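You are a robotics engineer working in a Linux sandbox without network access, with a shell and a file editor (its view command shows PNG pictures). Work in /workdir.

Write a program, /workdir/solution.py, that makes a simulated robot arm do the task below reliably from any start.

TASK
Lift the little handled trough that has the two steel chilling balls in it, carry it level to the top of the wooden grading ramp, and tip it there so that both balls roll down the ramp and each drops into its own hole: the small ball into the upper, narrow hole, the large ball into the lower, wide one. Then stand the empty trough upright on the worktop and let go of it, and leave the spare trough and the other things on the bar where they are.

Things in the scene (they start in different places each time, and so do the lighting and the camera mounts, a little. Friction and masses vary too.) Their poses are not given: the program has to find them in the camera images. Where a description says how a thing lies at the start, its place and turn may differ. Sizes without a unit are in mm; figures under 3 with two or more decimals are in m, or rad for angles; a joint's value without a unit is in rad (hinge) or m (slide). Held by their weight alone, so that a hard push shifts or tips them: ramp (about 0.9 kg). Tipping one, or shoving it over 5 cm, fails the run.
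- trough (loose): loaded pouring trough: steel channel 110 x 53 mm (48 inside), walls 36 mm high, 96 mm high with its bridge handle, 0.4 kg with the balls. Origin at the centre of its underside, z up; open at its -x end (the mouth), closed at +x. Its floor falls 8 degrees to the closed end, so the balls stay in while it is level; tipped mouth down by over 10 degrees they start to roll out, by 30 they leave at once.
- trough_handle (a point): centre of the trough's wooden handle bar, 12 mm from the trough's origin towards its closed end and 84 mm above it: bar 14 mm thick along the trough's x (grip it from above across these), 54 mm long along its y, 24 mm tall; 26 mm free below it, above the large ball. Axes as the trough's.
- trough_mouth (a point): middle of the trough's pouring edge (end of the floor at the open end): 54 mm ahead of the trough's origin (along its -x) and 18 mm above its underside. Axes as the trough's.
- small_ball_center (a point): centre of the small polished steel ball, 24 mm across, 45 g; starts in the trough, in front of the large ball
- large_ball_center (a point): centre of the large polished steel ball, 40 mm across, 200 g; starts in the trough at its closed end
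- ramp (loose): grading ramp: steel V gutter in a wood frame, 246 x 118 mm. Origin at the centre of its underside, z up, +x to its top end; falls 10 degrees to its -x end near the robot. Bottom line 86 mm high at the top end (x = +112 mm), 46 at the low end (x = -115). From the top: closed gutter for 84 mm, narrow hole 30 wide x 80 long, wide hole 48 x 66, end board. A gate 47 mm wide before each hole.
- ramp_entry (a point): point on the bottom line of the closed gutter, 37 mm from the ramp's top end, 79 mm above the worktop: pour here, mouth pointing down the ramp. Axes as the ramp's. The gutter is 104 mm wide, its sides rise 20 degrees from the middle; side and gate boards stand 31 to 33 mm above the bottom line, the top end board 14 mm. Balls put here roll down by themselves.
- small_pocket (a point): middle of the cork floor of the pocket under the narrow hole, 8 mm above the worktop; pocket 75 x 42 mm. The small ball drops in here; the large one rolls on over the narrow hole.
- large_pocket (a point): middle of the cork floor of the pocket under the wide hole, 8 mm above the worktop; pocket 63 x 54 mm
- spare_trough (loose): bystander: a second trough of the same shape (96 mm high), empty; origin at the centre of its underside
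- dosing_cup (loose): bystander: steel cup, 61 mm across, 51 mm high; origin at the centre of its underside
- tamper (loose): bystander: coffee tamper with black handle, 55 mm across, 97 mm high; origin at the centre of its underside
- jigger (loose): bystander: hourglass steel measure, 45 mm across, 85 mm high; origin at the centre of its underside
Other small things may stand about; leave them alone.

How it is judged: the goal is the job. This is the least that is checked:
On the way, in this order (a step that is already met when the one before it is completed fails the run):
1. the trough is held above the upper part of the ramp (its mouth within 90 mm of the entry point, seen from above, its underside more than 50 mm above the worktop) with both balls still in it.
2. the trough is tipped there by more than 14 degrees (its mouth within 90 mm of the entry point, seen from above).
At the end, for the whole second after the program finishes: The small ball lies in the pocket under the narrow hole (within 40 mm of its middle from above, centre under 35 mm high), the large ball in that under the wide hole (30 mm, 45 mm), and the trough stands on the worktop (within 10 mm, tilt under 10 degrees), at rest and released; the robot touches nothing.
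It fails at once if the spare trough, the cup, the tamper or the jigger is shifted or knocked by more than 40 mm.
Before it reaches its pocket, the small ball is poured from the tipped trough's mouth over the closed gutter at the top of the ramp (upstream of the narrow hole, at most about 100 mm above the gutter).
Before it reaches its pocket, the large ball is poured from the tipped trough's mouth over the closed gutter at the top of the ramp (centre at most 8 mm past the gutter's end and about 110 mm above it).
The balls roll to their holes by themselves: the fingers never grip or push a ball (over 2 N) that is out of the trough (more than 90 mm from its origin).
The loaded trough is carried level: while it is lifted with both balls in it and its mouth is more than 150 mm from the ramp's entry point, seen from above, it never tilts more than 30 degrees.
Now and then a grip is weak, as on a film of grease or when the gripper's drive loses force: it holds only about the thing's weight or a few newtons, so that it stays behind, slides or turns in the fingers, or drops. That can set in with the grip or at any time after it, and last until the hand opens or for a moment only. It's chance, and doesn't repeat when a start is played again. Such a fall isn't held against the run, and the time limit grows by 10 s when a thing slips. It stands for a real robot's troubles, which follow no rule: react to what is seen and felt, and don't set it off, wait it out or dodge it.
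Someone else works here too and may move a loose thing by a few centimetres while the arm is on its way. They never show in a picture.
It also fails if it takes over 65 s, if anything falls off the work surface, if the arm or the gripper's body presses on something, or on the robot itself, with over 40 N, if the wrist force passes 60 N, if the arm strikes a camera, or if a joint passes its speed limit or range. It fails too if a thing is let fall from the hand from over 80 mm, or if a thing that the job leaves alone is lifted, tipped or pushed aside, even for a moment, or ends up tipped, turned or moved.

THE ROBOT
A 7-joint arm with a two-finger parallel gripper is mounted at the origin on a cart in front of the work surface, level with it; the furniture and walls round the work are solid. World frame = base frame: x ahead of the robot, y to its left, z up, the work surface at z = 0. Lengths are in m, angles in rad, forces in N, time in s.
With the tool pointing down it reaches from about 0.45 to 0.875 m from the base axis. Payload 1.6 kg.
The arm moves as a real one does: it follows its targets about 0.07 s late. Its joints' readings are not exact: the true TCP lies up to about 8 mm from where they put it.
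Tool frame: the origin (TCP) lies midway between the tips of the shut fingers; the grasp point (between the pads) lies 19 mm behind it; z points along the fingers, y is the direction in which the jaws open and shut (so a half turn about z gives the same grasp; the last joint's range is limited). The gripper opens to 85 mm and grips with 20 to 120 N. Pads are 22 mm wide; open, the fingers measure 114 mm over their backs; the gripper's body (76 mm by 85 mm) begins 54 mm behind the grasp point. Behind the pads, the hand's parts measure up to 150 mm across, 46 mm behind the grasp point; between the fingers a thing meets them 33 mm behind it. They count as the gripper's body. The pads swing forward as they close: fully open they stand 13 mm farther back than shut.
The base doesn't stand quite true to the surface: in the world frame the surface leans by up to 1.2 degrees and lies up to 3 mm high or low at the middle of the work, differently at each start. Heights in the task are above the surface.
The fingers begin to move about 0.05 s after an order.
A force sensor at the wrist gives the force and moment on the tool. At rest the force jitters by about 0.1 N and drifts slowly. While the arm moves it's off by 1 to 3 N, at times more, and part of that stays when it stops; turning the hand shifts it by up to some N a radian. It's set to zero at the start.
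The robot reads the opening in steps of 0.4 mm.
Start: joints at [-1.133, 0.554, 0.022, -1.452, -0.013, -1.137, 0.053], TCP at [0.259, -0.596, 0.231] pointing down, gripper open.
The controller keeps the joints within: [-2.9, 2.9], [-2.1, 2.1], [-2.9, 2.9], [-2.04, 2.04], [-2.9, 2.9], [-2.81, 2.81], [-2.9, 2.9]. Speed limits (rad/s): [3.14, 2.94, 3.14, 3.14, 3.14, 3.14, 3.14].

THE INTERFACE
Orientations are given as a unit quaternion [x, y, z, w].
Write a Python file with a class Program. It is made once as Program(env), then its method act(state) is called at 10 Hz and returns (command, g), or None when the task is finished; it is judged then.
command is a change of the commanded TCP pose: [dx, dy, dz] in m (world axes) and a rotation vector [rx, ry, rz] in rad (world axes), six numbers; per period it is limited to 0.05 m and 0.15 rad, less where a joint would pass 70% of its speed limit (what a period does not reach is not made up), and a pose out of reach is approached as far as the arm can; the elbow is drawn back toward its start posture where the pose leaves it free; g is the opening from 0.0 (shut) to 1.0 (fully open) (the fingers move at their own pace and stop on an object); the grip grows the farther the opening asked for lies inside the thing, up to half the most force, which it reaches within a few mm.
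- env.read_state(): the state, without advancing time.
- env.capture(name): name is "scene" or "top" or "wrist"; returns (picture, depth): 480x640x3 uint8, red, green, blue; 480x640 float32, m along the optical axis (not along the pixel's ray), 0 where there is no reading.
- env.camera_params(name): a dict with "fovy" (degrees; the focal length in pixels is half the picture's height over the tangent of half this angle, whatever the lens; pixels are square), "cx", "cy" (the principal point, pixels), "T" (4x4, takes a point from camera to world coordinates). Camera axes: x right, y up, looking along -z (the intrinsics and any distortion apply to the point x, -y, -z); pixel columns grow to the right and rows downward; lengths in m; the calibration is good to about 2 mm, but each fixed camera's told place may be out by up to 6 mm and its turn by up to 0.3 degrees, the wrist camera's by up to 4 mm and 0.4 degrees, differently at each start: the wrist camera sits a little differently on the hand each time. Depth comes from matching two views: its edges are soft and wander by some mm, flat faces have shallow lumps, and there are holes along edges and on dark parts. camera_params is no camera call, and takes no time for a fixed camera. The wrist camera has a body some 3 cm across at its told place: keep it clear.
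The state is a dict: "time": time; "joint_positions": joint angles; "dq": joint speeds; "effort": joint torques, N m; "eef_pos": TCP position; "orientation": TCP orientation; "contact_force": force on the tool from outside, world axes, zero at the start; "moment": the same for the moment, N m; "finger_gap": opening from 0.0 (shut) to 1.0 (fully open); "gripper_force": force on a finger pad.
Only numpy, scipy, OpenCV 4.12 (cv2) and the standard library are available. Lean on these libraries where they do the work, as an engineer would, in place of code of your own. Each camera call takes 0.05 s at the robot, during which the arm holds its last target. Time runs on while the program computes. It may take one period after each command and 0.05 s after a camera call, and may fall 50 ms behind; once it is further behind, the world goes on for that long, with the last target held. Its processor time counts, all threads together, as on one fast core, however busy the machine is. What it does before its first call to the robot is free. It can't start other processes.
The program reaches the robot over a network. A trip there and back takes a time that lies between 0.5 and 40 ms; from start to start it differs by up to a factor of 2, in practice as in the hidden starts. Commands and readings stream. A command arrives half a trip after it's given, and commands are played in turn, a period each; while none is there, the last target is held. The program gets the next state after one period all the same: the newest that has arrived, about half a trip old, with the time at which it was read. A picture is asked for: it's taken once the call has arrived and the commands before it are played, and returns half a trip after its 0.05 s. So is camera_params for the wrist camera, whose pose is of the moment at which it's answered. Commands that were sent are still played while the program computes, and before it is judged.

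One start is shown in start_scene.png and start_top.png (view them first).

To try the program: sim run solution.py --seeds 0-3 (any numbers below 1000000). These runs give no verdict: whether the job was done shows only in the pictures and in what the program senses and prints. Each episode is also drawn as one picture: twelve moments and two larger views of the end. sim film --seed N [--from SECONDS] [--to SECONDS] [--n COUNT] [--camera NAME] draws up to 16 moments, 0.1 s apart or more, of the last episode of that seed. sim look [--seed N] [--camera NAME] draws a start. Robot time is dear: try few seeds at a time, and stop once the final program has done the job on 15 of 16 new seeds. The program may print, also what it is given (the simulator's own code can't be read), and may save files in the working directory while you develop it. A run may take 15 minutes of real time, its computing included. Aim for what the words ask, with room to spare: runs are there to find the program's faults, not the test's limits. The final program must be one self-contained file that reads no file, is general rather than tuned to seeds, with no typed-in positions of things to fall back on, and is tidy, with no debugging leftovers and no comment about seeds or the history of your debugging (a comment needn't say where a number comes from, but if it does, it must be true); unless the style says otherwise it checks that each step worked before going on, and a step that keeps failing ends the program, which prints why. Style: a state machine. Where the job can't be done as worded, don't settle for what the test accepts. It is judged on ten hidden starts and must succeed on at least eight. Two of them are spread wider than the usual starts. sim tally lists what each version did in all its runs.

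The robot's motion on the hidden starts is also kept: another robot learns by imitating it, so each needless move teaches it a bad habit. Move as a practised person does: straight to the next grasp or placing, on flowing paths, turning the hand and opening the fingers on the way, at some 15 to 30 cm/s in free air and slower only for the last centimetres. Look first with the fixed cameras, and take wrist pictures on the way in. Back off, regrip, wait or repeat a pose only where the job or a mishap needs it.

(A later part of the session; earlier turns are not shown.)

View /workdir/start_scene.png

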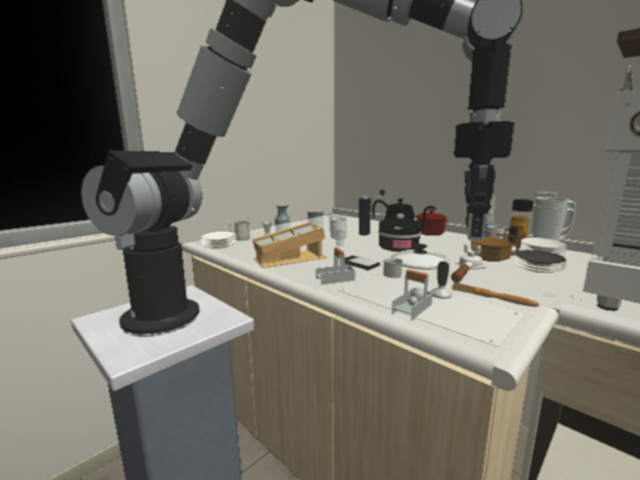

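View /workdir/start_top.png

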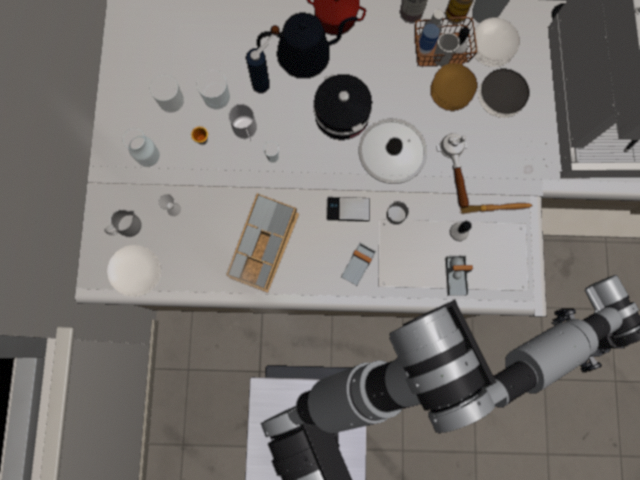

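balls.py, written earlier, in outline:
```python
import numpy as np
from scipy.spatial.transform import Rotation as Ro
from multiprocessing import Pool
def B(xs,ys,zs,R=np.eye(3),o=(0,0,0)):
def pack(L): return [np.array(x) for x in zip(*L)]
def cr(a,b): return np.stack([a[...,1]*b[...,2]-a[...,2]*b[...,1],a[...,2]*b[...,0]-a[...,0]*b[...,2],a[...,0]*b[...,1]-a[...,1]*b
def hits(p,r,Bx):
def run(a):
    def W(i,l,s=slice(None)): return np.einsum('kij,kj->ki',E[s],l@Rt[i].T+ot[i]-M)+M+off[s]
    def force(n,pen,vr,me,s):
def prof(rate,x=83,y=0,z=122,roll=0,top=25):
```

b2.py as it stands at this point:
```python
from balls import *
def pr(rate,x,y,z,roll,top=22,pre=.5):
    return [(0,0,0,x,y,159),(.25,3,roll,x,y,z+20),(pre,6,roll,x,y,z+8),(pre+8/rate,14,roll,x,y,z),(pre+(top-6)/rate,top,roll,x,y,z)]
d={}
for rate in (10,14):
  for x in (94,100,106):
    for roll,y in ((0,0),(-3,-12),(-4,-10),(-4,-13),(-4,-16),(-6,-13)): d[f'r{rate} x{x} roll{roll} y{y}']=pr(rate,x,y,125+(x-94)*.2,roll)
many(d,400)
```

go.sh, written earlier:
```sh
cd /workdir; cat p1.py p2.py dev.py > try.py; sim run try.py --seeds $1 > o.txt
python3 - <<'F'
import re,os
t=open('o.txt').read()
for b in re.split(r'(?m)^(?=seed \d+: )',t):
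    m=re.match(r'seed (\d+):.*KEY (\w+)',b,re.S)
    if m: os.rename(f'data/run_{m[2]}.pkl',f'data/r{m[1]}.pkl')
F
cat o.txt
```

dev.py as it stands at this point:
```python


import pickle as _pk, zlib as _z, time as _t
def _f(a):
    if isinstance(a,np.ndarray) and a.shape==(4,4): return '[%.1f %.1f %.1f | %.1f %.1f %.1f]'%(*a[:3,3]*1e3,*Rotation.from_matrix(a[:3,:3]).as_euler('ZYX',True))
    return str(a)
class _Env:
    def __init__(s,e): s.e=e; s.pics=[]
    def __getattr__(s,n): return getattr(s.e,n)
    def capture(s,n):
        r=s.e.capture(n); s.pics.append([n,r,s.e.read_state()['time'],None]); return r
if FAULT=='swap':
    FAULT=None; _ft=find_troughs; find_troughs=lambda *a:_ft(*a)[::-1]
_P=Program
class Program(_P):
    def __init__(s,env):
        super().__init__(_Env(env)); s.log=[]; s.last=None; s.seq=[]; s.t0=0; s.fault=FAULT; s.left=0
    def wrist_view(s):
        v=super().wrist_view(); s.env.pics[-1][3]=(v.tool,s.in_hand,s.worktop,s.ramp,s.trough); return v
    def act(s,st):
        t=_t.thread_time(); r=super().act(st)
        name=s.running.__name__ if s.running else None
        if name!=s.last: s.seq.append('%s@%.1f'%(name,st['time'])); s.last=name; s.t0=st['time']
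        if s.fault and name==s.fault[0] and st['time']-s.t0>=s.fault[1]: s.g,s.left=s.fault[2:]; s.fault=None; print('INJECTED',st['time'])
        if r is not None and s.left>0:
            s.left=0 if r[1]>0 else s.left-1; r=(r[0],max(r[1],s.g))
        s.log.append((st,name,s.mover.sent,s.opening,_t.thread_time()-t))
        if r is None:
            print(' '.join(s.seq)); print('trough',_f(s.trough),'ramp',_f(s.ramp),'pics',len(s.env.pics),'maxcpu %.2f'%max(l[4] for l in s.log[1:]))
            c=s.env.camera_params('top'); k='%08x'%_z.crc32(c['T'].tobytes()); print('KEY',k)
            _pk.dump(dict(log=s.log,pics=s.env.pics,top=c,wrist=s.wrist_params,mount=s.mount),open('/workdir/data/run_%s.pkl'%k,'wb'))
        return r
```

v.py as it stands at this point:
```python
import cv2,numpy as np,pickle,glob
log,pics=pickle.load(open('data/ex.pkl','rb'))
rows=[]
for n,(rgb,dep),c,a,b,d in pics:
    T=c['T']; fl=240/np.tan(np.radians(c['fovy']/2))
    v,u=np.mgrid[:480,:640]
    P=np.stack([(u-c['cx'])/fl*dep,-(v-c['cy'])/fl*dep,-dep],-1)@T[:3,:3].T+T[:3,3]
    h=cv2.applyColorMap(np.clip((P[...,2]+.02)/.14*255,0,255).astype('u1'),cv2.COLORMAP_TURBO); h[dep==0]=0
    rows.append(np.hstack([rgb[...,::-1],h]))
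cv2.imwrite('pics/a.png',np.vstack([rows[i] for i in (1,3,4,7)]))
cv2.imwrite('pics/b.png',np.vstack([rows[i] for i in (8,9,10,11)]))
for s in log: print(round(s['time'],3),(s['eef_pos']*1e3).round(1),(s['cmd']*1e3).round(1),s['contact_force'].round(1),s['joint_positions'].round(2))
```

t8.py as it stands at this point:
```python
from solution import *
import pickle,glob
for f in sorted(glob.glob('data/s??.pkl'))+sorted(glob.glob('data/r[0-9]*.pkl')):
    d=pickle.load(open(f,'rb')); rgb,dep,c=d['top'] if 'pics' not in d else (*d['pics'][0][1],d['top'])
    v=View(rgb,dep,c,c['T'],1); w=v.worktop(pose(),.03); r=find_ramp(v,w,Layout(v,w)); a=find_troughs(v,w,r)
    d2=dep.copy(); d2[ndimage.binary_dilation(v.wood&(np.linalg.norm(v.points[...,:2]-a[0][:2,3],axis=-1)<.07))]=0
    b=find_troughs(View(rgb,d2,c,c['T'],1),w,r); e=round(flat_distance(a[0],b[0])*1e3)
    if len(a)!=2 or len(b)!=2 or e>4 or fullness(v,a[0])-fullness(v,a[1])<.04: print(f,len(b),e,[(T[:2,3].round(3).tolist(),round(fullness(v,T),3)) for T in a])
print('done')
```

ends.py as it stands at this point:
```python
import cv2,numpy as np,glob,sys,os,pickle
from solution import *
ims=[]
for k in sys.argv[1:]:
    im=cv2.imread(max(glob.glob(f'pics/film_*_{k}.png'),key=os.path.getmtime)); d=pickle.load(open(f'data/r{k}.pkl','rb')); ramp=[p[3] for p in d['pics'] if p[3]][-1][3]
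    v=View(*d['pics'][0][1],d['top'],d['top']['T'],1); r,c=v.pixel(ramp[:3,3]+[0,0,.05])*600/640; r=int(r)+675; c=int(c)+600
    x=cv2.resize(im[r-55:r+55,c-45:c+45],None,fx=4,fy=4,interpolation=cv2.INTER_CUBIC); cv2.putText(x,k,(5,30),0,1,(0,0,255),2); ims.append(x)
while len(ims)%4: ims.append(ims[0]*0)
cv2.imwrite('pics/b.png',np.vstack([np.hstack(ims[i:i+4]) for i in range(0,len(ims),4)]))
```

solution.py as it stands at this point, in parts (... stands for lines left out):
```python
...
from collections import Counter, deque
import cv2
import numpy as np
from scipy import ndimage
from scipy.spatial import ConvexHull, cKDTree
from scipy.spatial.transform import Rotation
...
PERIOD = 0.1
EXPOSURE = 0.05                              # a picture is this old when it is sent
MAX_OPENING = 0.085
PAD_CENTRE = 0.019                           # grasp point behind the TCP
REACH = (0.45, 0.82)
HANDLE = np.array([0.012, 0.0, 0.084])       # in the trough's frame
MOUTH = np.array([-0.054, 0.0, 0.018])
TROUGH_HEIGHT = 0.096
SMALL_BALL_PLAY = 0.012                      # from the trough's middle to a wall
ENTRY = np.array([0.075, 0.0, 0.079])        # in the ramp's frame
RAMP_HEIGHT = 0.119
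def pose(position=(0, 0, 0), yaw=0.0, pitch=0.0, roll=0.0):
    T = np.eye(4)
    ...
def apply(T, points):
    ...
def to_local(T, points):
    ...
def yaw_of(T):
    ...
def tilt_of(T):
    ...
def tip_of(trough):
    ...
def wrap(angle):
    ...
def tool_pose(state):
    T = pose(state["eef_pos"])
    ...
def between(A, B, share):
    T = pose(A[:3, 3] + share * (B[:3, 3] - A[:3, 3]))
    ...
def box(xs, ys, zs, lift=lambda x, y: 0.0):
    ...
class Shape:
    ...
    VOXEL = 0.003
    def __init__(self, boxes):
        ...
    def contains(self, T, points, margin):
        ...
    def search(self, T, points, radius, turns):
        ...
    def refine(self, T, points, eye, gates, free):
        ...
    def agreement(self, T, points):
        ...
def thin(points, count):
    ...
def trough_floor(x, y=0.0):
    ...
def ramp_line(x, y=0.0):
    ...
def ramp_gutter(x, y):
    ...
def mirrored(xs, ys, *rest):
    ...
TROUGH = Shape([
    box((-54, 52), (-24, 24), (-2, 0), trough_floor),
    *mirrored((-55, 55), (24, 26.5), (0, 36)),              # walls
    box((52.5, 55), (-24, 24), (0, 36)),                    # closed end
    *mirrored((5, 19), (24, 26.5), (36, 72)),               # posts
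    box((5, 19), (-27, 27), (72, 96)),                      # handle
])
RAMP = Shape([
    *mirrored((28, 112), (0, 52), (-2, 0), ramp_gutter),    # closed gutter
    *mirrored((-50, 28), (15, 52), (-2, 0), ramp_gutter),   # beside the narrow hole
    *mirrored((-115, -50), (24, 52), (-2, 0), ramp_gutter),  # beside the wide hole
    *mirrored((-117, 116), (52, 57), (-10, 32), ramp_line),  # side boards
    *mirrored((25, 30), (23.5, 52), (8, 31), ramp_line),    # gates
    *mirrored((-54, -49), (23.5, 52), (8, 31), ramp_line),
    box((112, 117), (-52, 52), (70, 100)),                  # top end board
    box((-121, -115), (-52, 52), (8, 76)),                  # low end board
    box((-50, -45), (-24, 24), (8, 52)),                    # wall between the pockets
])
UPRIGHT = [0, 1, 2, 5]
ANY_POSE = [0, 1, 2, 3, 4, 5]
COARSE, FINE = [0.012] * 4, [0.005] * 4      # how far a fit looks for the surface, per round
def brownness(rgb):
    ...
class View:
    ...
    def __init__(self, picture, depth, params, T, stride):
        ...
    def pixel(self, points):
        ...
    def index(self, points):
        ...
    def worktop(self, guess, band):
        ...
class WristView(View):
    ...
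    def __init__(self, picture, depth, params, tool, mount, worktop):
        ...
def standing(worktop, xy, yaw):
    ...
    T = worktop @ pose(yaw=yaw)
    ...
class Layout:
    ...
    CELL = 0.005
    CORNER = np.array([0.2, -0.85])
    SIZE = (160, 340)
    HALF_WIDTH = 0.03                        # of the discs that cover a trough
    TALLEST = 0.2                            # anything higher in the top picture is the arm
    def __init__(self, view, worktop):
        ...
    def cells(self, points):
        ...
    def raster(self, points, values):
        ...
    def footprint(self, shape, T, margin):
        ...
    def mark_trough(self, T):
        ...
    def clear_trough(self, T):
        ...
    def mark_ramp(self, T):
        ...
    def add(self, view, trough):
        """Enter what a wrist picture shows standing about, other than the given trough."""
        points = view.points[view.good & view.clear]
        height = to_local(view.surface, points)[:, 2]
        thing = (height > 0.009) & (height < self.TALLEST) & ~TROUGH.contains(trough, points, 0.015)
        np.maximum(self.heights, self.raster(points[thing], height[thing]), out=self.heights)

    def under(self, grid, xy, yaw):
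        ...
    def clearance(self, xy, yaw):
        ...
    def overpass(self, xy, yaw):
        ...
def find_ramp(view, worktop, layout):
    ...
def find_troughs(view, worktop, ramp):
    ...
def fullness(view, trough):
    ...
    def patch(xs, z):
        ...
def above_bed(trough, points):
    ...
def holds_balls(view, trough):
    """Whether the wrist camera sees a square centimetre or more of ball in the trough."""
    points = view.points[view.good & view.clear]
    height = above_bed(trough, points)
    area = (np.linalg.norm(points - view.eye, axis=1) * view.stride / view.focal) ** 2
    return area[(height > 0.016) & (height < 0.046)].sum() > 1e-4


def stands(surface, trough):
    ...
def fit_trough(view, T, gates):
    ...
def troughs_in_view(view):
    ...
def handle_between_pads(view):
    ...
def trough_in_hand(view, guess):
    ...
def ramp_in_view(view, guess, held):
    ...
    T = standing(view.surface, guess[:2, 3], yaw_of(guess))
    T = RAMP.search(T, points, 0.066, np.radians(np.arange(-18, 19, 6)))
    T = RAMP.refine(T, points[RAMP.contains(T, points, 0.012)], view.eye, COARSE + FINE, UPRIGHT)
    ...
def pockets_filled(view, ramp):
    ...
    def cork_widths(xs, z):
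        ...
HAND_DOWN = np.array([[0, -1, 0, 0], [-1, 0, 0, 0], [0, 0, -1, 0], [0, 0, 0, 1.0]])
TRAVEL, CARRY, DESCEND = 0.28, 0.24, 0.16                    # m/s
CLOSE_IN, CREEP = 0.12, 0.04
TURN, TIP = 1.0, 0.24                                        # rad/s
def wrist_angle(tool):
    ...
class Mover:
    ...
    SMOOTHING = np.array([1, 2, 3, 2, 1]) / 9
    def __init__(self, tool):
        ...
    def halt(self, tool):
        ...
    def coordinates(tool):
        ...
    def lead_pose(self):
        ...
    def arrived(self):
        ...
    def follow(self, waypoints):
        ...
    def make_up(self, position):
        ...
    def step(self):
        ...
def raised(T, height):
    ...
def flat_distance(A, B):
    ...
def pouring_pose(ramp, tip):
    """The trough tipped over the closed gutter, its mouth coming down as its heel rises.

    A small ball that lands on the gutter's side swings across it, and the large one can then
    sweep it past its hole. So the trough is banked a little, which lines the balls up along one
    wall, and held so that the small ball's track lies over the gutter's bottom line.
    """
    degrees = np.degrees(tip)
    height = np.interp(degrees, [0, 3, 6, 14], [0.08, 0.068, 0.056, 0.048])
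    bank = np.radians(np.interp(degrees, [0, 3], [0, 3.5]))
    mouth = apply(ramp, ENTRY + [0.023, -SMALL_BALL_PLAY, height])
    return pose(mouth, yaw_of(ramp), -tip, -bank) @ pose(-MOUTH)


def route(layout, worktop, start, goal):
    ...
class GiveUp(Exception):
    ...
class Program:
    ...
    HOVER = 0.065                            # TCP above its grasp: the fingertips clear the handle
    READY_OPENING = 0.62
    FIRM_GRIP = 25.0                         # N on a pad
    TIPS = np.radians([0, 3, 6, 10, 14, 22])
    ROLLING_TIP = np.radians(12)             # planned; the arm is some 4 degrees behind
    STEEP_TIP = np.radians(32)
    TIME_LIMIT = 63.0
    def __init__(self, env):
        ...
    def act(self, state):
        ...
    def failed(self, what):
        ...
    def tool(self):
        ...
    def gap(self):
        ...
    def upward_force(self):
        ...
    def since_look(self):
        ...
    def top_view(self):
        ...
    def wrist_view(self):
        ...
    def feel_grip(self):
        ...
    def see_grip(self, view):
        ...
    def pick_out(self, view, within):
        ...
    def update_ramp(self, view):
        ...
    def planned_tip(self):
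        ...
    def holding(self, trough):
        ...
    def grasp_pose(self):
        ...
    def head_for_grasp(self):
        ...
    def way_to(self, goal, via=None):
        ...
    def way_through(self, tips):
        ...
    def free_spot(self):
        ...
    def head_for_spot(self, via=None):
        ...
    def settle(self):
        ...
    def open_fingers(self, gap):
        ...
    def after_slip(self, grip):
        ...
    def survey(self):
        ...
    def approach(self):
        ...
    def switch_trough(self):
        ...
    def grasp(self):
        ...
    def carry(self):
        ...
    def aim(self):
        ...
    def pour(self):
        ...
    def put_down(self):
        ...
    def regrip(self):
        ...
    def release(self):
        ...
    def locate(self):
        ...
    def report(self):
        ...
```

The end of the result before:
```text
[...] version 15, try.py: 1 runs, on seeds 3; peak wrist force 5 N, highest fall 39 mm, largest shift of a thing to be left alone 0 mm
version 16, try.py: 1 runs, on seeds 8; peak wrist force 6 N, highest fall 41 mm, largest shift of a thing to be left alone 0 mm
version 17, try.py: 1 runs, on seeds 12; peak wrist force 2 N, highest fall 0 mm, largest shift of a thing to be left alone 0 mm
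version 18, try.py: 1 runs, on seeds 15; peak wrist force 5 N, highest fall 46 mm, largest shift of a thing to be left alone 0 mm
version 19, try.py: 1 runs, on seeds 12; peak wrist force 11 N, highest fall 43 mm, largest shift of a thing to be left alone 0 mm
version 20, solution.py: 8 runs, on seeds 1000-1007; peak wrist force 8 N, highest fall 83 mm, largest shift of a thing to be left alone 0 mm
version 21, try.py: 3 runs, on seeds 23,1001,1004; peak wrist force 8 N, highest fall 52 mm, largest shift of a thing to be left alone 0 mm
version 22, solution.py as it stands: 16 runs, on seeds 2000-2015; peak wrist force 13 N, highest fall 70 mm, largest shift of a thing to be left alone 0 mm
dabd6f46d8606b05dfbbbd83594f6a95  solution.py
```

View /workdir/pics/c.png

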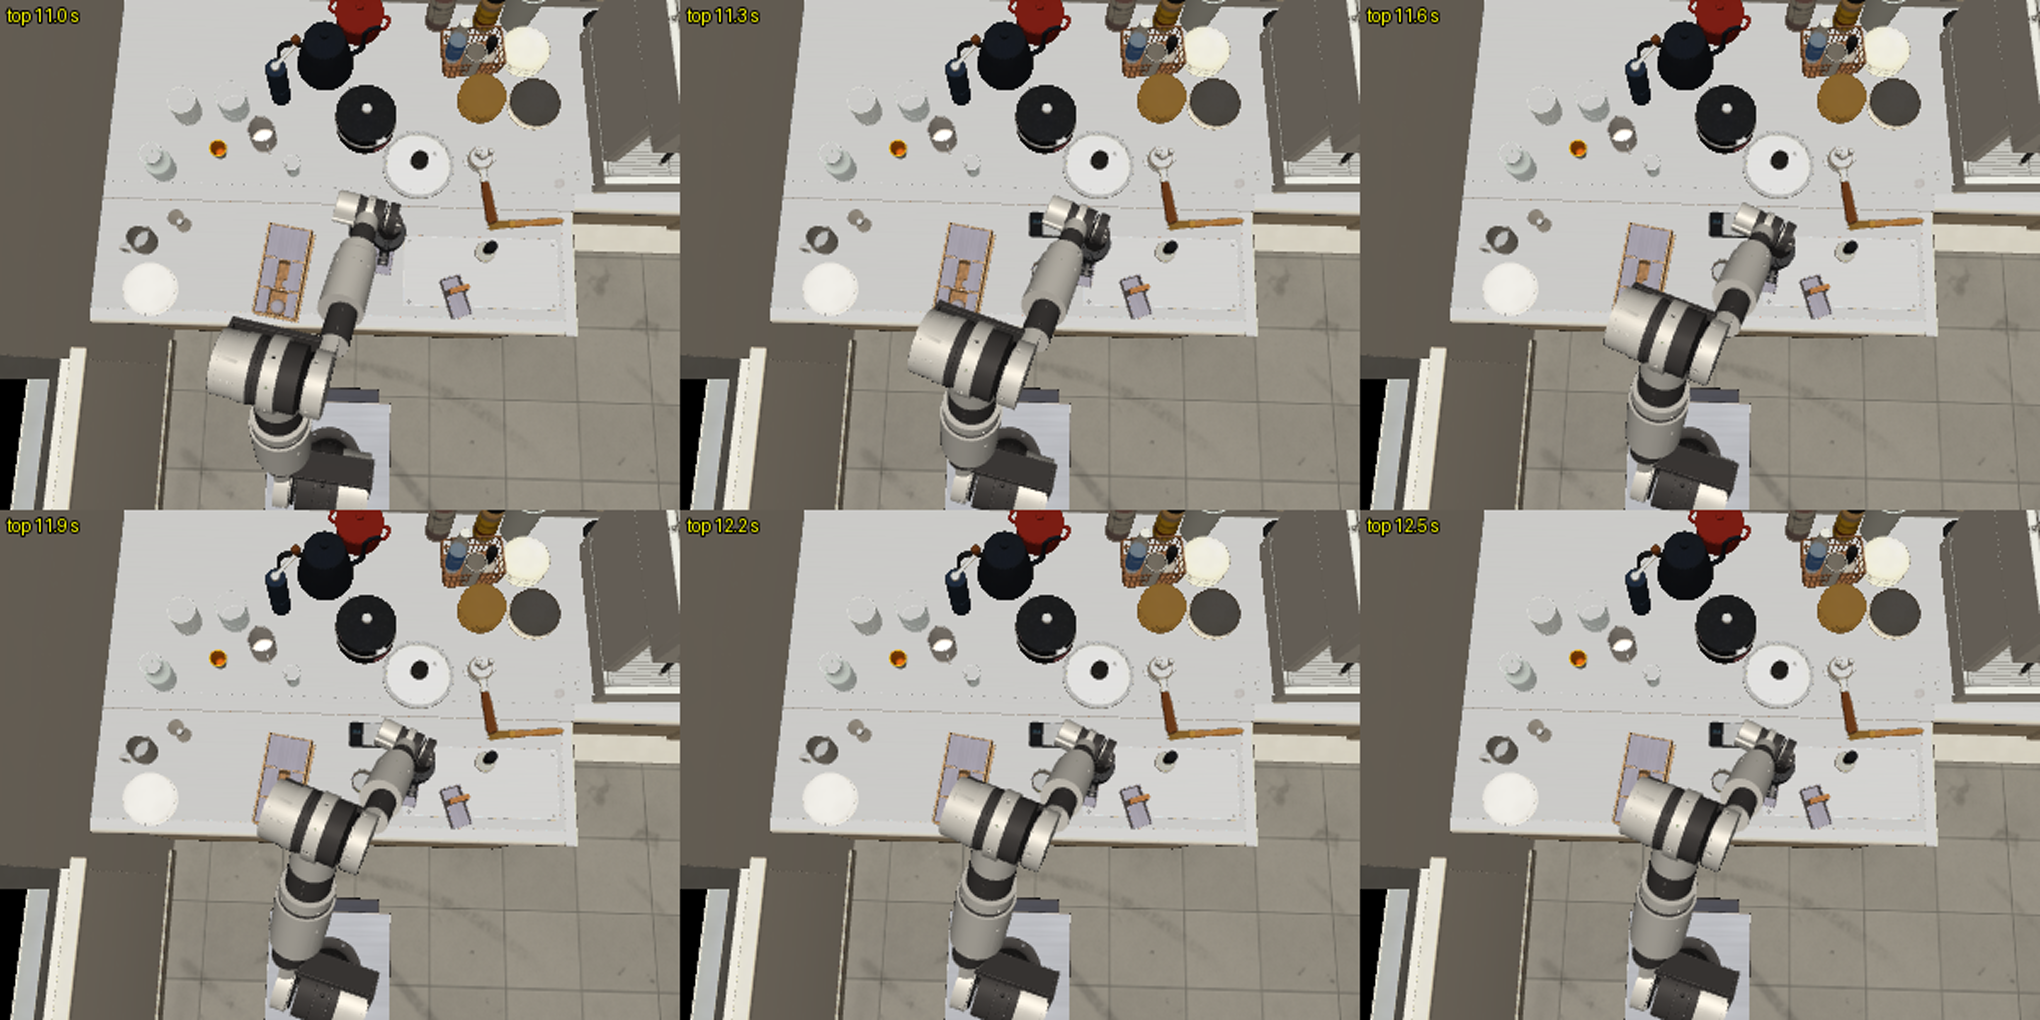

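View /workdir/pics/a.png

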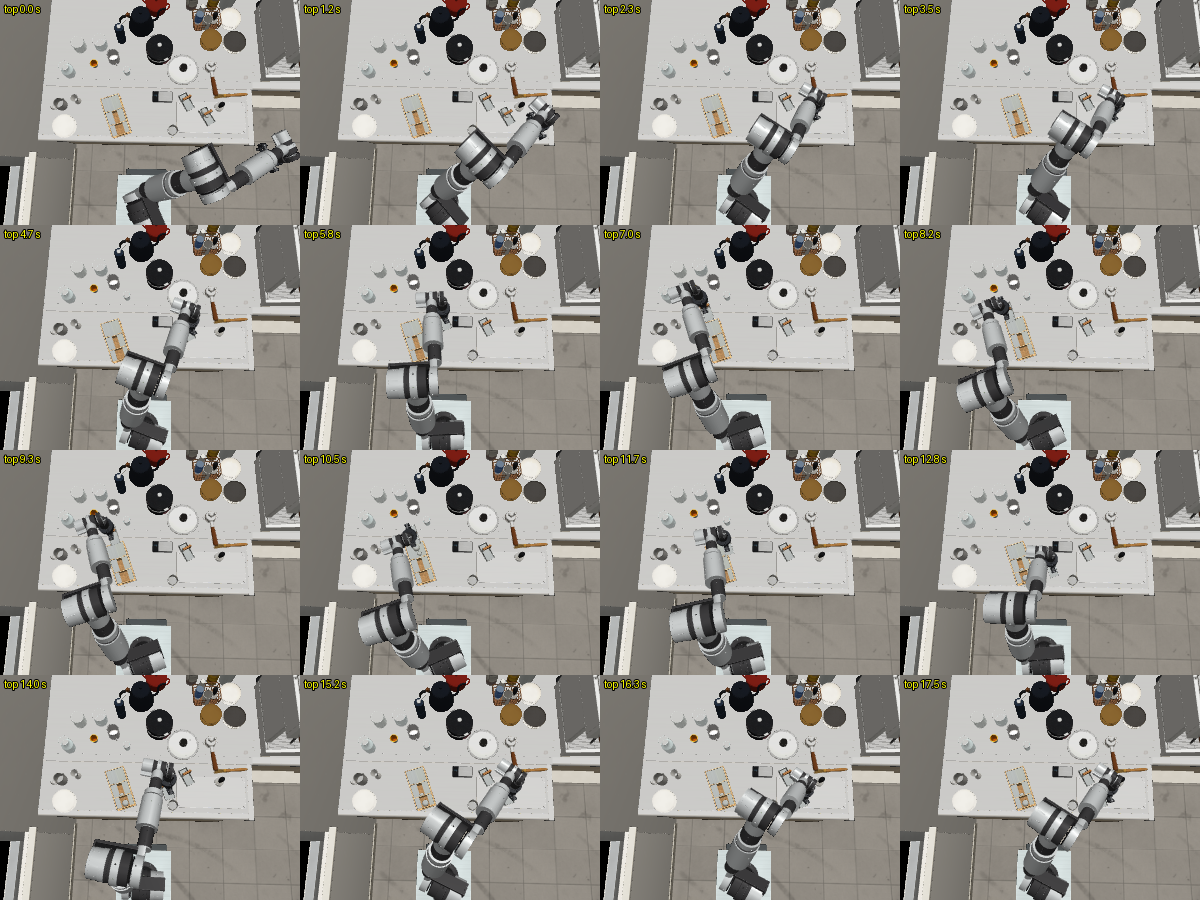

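```bash
cd /workdir; python3 - <<'E'
s=open('dev.py').read()
s=s.replace("_P=Program","""if FAULT=='nopour':
    FAULT=None
    def _aim(s):
        yield from s.settle()
        s.loaded=False
        return s.put_down
    def _loc(s):
        yield from s.settle()
    Program.aim=_aim; Program.locate=_loc
_fs=Program.free_spot
def _free(s):
    r=_fs(s); print('spot %.1f'%s.now['time'],_f(r)); _pk.dump((s.layout.heights,s.layout.surface,r,s.trough),open('/workdir/data/lay%d.pkl'%len(s.env.pics),'wb')); return r
Program.free_spot=_free
_P=Program""")
open('dev.py','w').write(s)
E
rm -f data/lay*; bash go.sh 2015 | grep -v drawn; python3 - <<'E'
import pickle,glob,cv2,numpy as np
ims=[]
for f in sorted(glob.glob('data/lay*')):
    h,s,r,t=pickle.load(open(f,'rb')); m=np.dstack([(h>0)*80+h*1400,h*2000,~s*120.]).clip(0,255).astype('u1')
    i=((r[:2,3]-[.2,-.85])/.005).astype(int); cv2.circle(m,(int(i[1]),int(i[0])),2,(0,0,255),-1); ims.append(cv2.resize(m[::-1,::-1][40:,60:300],None,fx=5,fy=5,interpolation=0))
cv2.imwrite('pics/a.png',np.vstack(ims))
E
bash go.sh 8 "'nopour'" | grep -v drawn; sim tally | tail -3
```

View /workdir/pics/a.png

```text
seed 2015: ran (18.82 s, 0.28 s of it while the program computed)
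  peaks : {'wrist_N': 5.88, 'joint_speed': 0.31}; upsets: ['ramp was moved 31 mm at 7.8 s']
    8.2 s: the ramp has been moved
    spot 10.8 [480.0 -40.0 -3.7 | 19.0 1.3 -1.1]
    spot 12.5 [460.0 -330.0 2.0 | 19.1 1.3 -0.8]
    Poured; the trough stands empty. From above, a ball shows in the narrow hole and a ball shows in the wide one.
    approach@0.0 grasp@2.9 carry@3.3 aim@6.9 pour@9.7 put_down@10.8 release@16.3 locate@16.5 None@17.3
    trough [460.8 -330.1 0.7 | 19.0 1.1 -0.5] ramp [504.4 149.1 -9.4 | 19.3 1.3 -1.0] pics 22 maxcpu 0.14
1 run
seed 8: ran (11.51 s, 0.24 s of it while the program computed)
  peaks : {'wrist_N': 6.29, 'joint_speed': 0.27}
    spot 6.9 [520.0 10.0 -1.2 | 3.0 1.4 -0.1]
    approach@0.0 grasp@3.0 carry@3.5 _aim@6.3 put_down@6.9 release@9.2 _loc@9.4 None@10.2
    trough [520.0 10.0 -2.2 | 3.0 1.4 -0.1] ramp [537.8 200.5 -2.9 | 2.9 1.4 -0.1] pics 9 maxcpu 0.06
1 run
version 22, solution.py as it stands: 16 runs, on seeds 2000-2015; peak wrist force 13 N, highest fall 70 mm, largest shift of a thing to be left alone 0 mm
version 23, try.py: 1 runs, on seeds 2015; peak wrist force 6 N, highest fall 49 mm, largest shift of a thing to be left alone 0 mm
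version 24, try.py: 1 runs, on seeds 8; peak wrist force 6 N, highest fall 3 mm, largest shift of a thing to be left alone 0 mm
```

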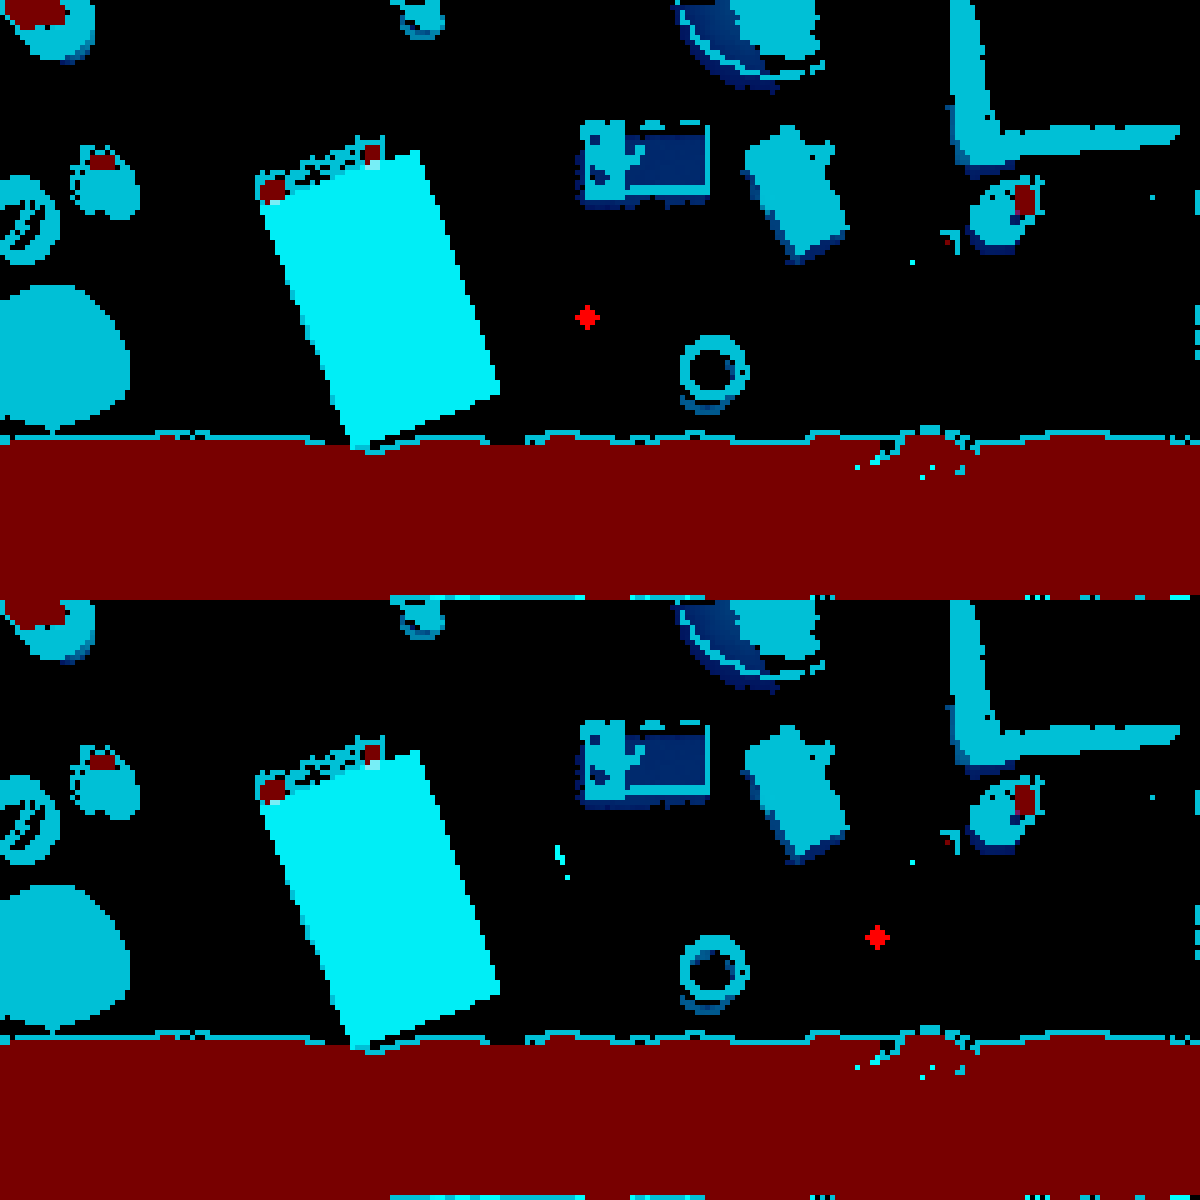

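```bash
cd /workdir; python3 - <<'E'
def rep(s,a,b):
    assert a in s,a; return s.replace(a,b)
s=open('p1.py').read()
s=rep(s,'''        points = view.points[view.good & view.clear]
        height = to_local(view.surface, points)[:, 2]
''','''        points = view.points[view.good]
        points = points[to_local(view.tool, points)[:, 2] > 0.025]      # well past the fingertips
        height = to_local(view.surface, points)[:, 2]
''')
open('p1.py','w').write(s)
s=open('p2.py').read()
s=rep(s,"[0, 3, 6, 14], [0.08, 0.068, 0.056, 0.048]","[0, 3, 6, 14, 18], [0.08, 0.068, 0.056, 0.044, 0.042]")
open('p2.py','w').write(s)
E
cat p1.py p2.py > solution.py; cat > b2.py <<'E'
from balls import *
def pr(x,y,dz,r1=11.3,r2=13.7):
    return [(0,0,0,x,y,159),(.3,3,-3.5,x,y,147),(.55,6,-3.5,x,y,135),(.55+6/r1,12,-3.5,x,y,126+dz),(.55+6/r1+2/r2,14,-3.5,x,y,123+dz),(.55+6/r1+6/r2,18,-3.5,x,y,121+dz),(.55+6/r1+10/r2,22,-3.5,x,y,121+dz)]
many({f'x{x} y{y} dz{dz}':pr(x,y,dz) for x,y,dz in ((98,-12,0),(98,-12,5),(94,-12,0),(102,-12,0),(98,-9,0),(98,-15,0),(94,-9,0),(94,-15,0))},400)
E
OPENBLAS_NUM_THREADS=1 python3 b2.py; OPENBLAS_NUM_THREADS=1 python3 - <<'E'
from solution import *
import pickle,glob
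bad=0
for f in sorted(glob.glob('data/r[0-9]*.pkl')):
    d=pickle.load(open(f,'rb'))
    for n,im,t,x in d['pics']:
        if x and x[1] is not None:
            v=WristView(*im,d['wrist'],x[0],d['mount'],x[2])
            if not handle_between_pads(v): continue
            P=v.points[v.good]; L=to_local(v.tool,P); h=to_local(v.surface,P)[:,2]
            bad+=((L[:,2]>.025)&(L[:,2]<.045)&(h>.125)&(h<.2)&~TROUGH.contains(x[0]@x[1],P,.015)).sum()
print('stray points',bad)
E
python3 -c "
from solution import *
for t in (3,6,10,14,18,22):
    P=apply(pouring_pose(pose(),np.radians(t)),TROUGH.points); m=(P[:,0]>.111)&(P[:,0]<.118); print(t,'clearance over end board mm',round(P[m,2].min()*1e3-100,1))"
```

```bash
cd /workdir; awk 'length>100' solution.py; md5sum solution.py; sim run solution.py --seeds 3000-3007 | grep -v -e printed: -e drawn | sed "s/(forces smoothed.*limit)//"; sim tally | tail -1
```

```text
x98 y-12 dz0               small 1.000 large 1.000 touch 0.06 gap 0.129 tip small 16.7 (min 13.9) large 18.6 land large 64 (min 57)
x98 y-12 dz5               small 1.000 large 1.000 touch 0.07 gap 0.130 tip small 16.7 (min 13.9) large 18.6 land large 62 (min 55)
x94 y-12 dz0               small 1.000 large 1.000 touch 0.06 gap 0.129 tip small 16.7 (min 13.9) large 18.6 land large 60 (min 53)
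x102 y-12 dz0              small 1.000 large 1.000 touch 0.06 gap 0.129 tip small 16.7 (min 13.9) large 18.6 land large 68 (min 61)
x98 y-9 dz0                small 1.000 large 1.000 touch 0.10 gap 0.129 tip small 16.7 (min 13.9) large 18.6 land large 63 (min 56)
x98 y-15 dz0               small 0.998 large 1.000 touch 0.02 gap 0.129 tip small 16.7 (min 13.9) large 18.6 land large 64 (min 58)
x94 y-9 dz0                small 1.000 large 1.000 touch 0.10 gap 0.129 tip small 16.7 (min 13.9) large 18.6 land large 59 (min 52)
x94 y-15 dz0               small 0.990 large 1.000 touch 0.03 gap 0.129 tip small 16.7 (min 13.9) large 18.6 land large 60 (min 53)
stray points 516
3 clearance over end board mm 28.2
6 clearance over end board mm 16.7
10 clearance over end board mm 11.7
14 clearance over end board mm 6.1
18 clearance over end board mm 5.1
22 clearance over end board mm 5.2
```

```text
2e4c250fb4a2f13b3135779879438906  solution.py
seed 3000: ran (14.81 s, 0.36 s of it while the program computed)
  peaks : {'wrist_N': 5.58, 'joint_speed': 0.26}; upsets: ['ramp was moved 17 mm at 7.2 s']
    7.5 s: the ramp has been moved
    Poured; the trough stands empty. From above, a ball shows in the narrow hole and a ball shows in the wide one.
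seed 3001: ran (13.17 s, 0.14 s of it while the program computed)
  peaks : {'wrist_N': 5.59, 'joint_speed': 0.28}
    Poured; the trough stands empty. From above, a ball shows in the narrow hole and a ball shows in the wide one.
seed 3002: ran (13.84 s, 0.26 s of it while the program computed)
  peaks : {'wrist_N': 8.74, 'joint_speed': 0.3}
    Poured; the trough stands empty. From above, a ball shows in the narrow hole and a ball shows in the wide one.
seed 3003: ran (13.95 s, 0.12 s of it while the program computed)
  peaks : {'wrist_N': 5.46, 'joint_speed': 0.29}
    Poured; the trough stands empty. From above, a ball shows in the narrow hole and a ball shows in the wide one.
seed 3004: ran (13.35 s, 0.12 s of it while the program computed)
  peaks : {'wrist_N': 5.35, 'joint_speed': 0.28}
    Poured; the trough stands empty. From above, a ball shows in the narrow hole and a ball shows in the wide one.
seed 3005: ran (13.82 s, 0.24 s of it while the program computed)
  peaks : {'wrist_N': 5.76, 'joint_speed': 0.29}
    Poured; the trough stands empty. From above, a ball shows in the narrow hole and a ball shows in the wide one.
seed 3006: ran (13.2 s, 0.11 s of it while the program computed)
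  peaks : {'wrist_N': 6.35, 'joint_speed': 0.29}
    Poured; the trough stands empty. From above, a ball shows in the narrow hole and a ball shows in the wide one.
seed 3007: ran (13.43 s, 0.21 s of it while the program computed)
  peaks : {'wrist_N': 5.19, 'joint_speed': 0.3}
    Poured; the trough stands empty. From above, a ball shows in the narrow hole and a ball shows in the wide one.
8 run
version 25, solution.py as it stands: 8 runs, on seeds 3000-3007; peak wrist force 9 N, highest fall 54 mm, largest shift of a thing to be left alone 0 mm
```

```bash
cd /workdir; OPENBLAS_NUM_THREADS=1 python3 - <<'E'
from solution import *
import pickle,glob
for f in sorted(glob.glob('data/r[0-9]*.pkl')):
    d=pickle.load(open(f,'rb'))
    for n,im,t,x in d['pics']:
        if x and x[1] is not None:
            v=WristView(*im,d['wrist'],x[0],d['mount'],x[2])
            if not handle_between_pads(v): continue
            P=v.points[v.good]; L=to_local(v.tool,P); h=to_local(v.surface,P)[:,2]
            m=(L[:,2]>.025)&(L[:,2]<.045)&(h>.125)&(h<.2)&~TROUGH.contains(x[0]@x[1],P,.015)
            if m.any(): print(f,round(t,1),m.sum(),'tool',(L[m].mean(0)*1e3).round(),'h',h[m].mean().round(3),'tip',np.degrees(tip_of(x[0]@x[1])).round())
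E
```

```text
data/r15.pkl 10.9 97 tool [-37. 102.  28.] h 0.126 tip 22.0
data/r20.pkl 8.7 227 tool [-37. 100.  34.] h 0.127 tip 22.0
data/r24.pkl 8.4 102 tool [-32. 101.  32.] h 0.126 tip 22.0
data/r7.pkl 9.3 90 tool [-33. 102.  34.] h 0.126 tip 22.0
```

```bash
cd /workdir; sim run solution.py --seeds 3008-3015 | grep -v -e printed: -e drawn | sed "s/(forces smoothed.*limit)//"; sim tally | tail -1; md5sum solution.py; python3 - <<'E'
import cv2,numpy as np,glob,os
ims=[]
for k in range(3000,3016):
    im=cv2.imread(max(glob.glob(f'pics/film_*_{k}.png'),key=os.path.getmtime)); x=cv2.resize(im[850:980,745:915],None,fx=2.8,fy=2.8,interpolation=cv2.INTER_CUBIC); cv2.putText(x,str(k),(5,30),0,1,(0,0,255),2)
    x[-112:,:104]=cv2.resize(im[775:1075,200:480],(104,112)); ims.append(x)
cv2.imwrite('pics/a.png',np.vstack([np.hstack(ims[i:i+4]) for i in range(0,16,4)]))
E
```

View /workdir/pics/a.png

```text
seed 3008: ran (13.78 s, 0.1 s of it while the program computed)
  peaks : {'wrist_N': 6.52, 'joint_speed': 0.29}
    Poured; the trough stands empty. From above, a ball shows in the narrow hole and a ball shows in the wide one.
seed 3009: ran (13.42 s, 0.14 s of it while the program computed)
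  peaks : {'wrist_N': 6.08, 'joint_speed': 0.33}
    Poured; the trough stands empty. From above, a ball shows in the narrow hole and a ball shows in the wide one.
seed 3010: ran (13.32 s, 0.13 s of it while the program computed)
  peaks : {'wrist_N': 5.59, 'joint_speed': 0.28}; upsets: ['ramp was moved 18 mm at 5.8 s']
    Poured; the trough stands empty. From above, a ball shows in the narrow hole and a ball shows in the wide one.
seed 3011: ran (14.13 s, 0.1 s of it while the program computed)
  peaks : {'wrist_N': 5.54, 'joint_speed': 0.28}; upsets: ['ramp was moved 27 mm at 6.3 s']
    Poured; the trough stands empty. From above, a ball shows in the narrow hole and a ball shows in the wide one.
seed 3012: ran (13.77 s, 0.15 s of it while the program computed)
  peaks : {'wrist_N': 8.65, 'joint_speed': 0.29}
    Poured; the trough stands empty. From above, a ball shows in the narrow hole and a ball shows in the wide one.
seed 3013: ran (13.51 s, 0.17 s of it while the program computed)
  peaks : {'wrist_N': 4.93, 'joint_speed': 0.28}
    Poured; the trough stands empty. From above, a ball shows in the narrow hole and a ball shows in the wide one.
seed 3014: ran (13.48 s, 0.14 s of it while the program computed)
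  peaks : {'wrist_N': 4.91, 'joint_speed': 0.32}; upsets: ['ramp was moved 22 mm at 5.5 s']
    Poured; the trough stands empty. From above, a ball shows in the narrow hole and a ball shows in the wide one.
seed 3015: ran (13.77 s, 0.13 s of it while the program computed)
  peaks : {'wrist_N': 5.98, 'joint_speed': 0.27}; upsets: ['ramp was moved 17 mm at 5.3 s']
    Poured; the trough stands empty. From above, a ball shows in the narrow hole and no ball can be made out in the wide one.
8 run
version 25, solution.py as it stands: 16 runs, on seeds 3000-3015; peak wrist force 9 N, highest fall 60 mm, largest shift of a thing to be left alone 0 mm
2e4c250fb4a2f13b3135779879438906  solution.py
```

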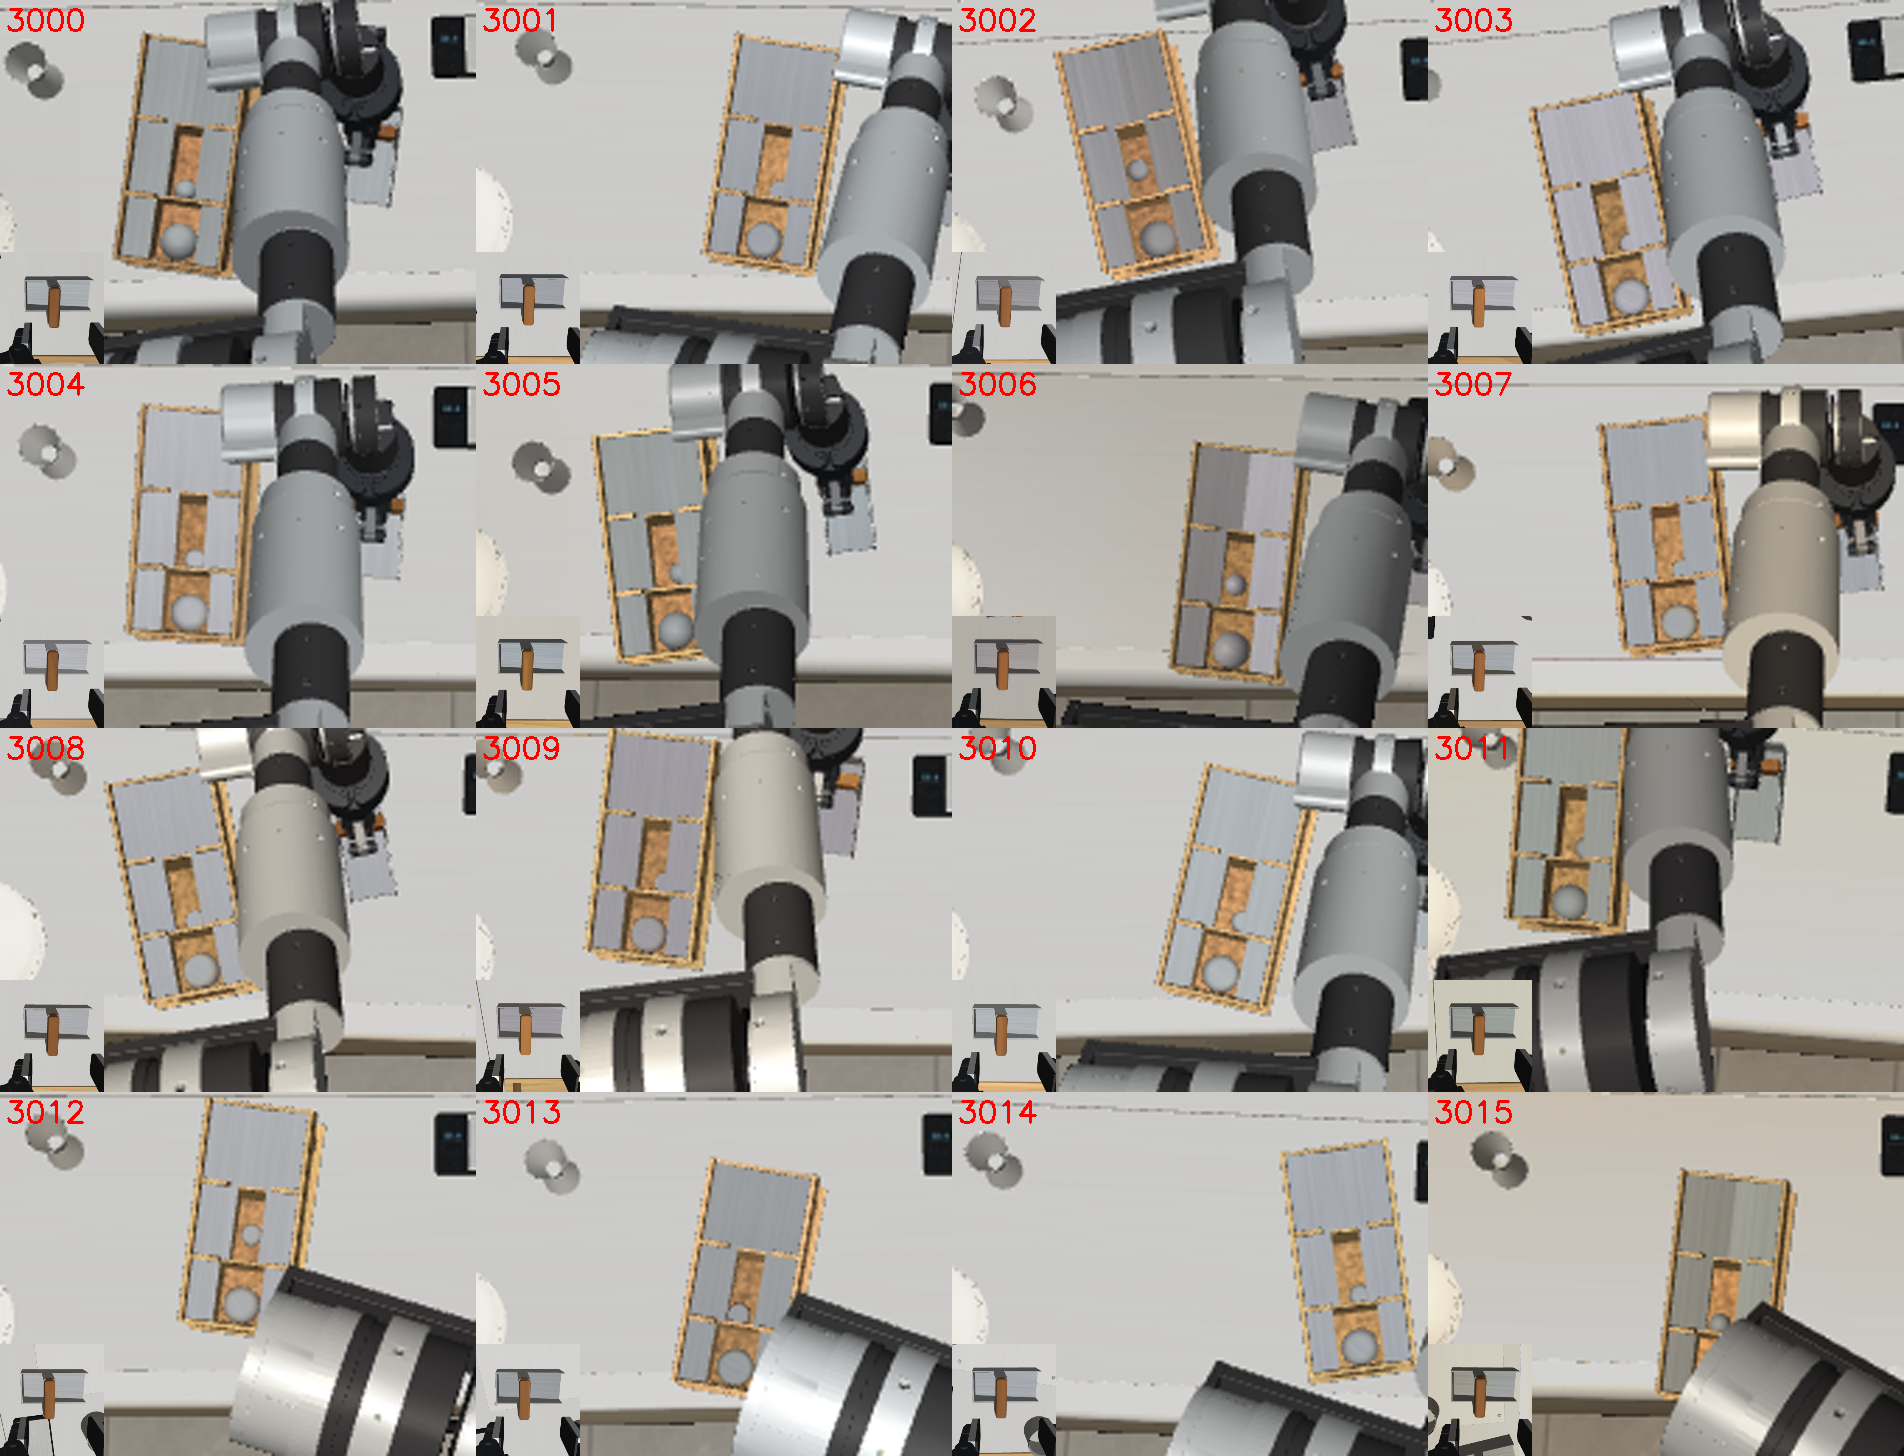

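```bash
cd /workdir; sim film --seed 3015 --from 9.6 --to 10.6 --n 6 --camera top; python3 -c "
import cv2,glob,os
im=cv2.imread(max(glob.glob('pics/part_*'),key=os.path.getmtime)); import numpy as np
cv2.imwrite('pics/c.png',np.hstack([cv2.resize(im[r+115:r+205,c+135:c+205],None,fx=5,fy=5,interpolation=cv2.INTER_CUBIC) for r in (0,300) for c in (0,400,800)]))"; mkdir -p scratch; mv t?.py b2.py balls.py geo*.py p1.py p2.py dev.py try.py dump.py explore.py v.py lg.py pv.py fin.py ends.py go.sh *.txt data scratch/; ls; md5sum solution.py
```

View /workdir/pics/c.png

```text
picture: /workdir/pics/part_9_3015.png
pics
scratch
solution.py
start_scene.png
start_top.png
2e4c250fb4a2f13b3135779879438906  solution.py
```

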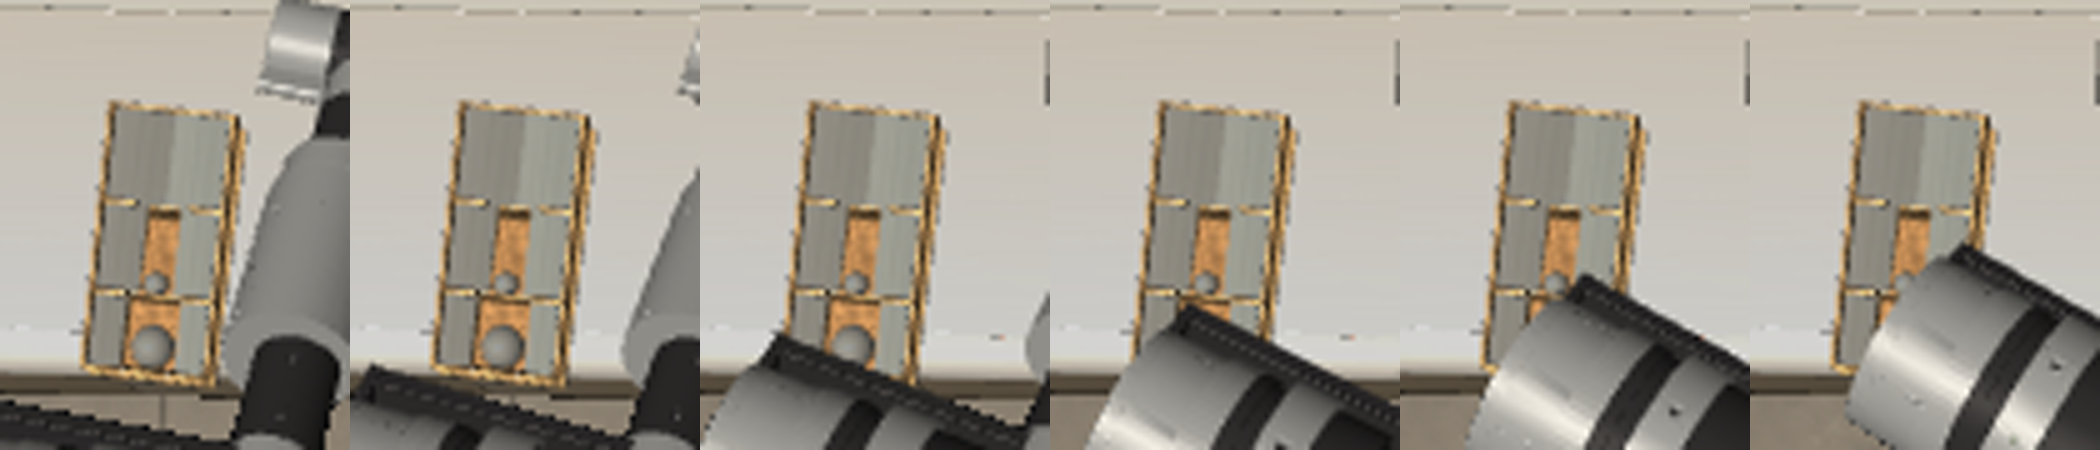

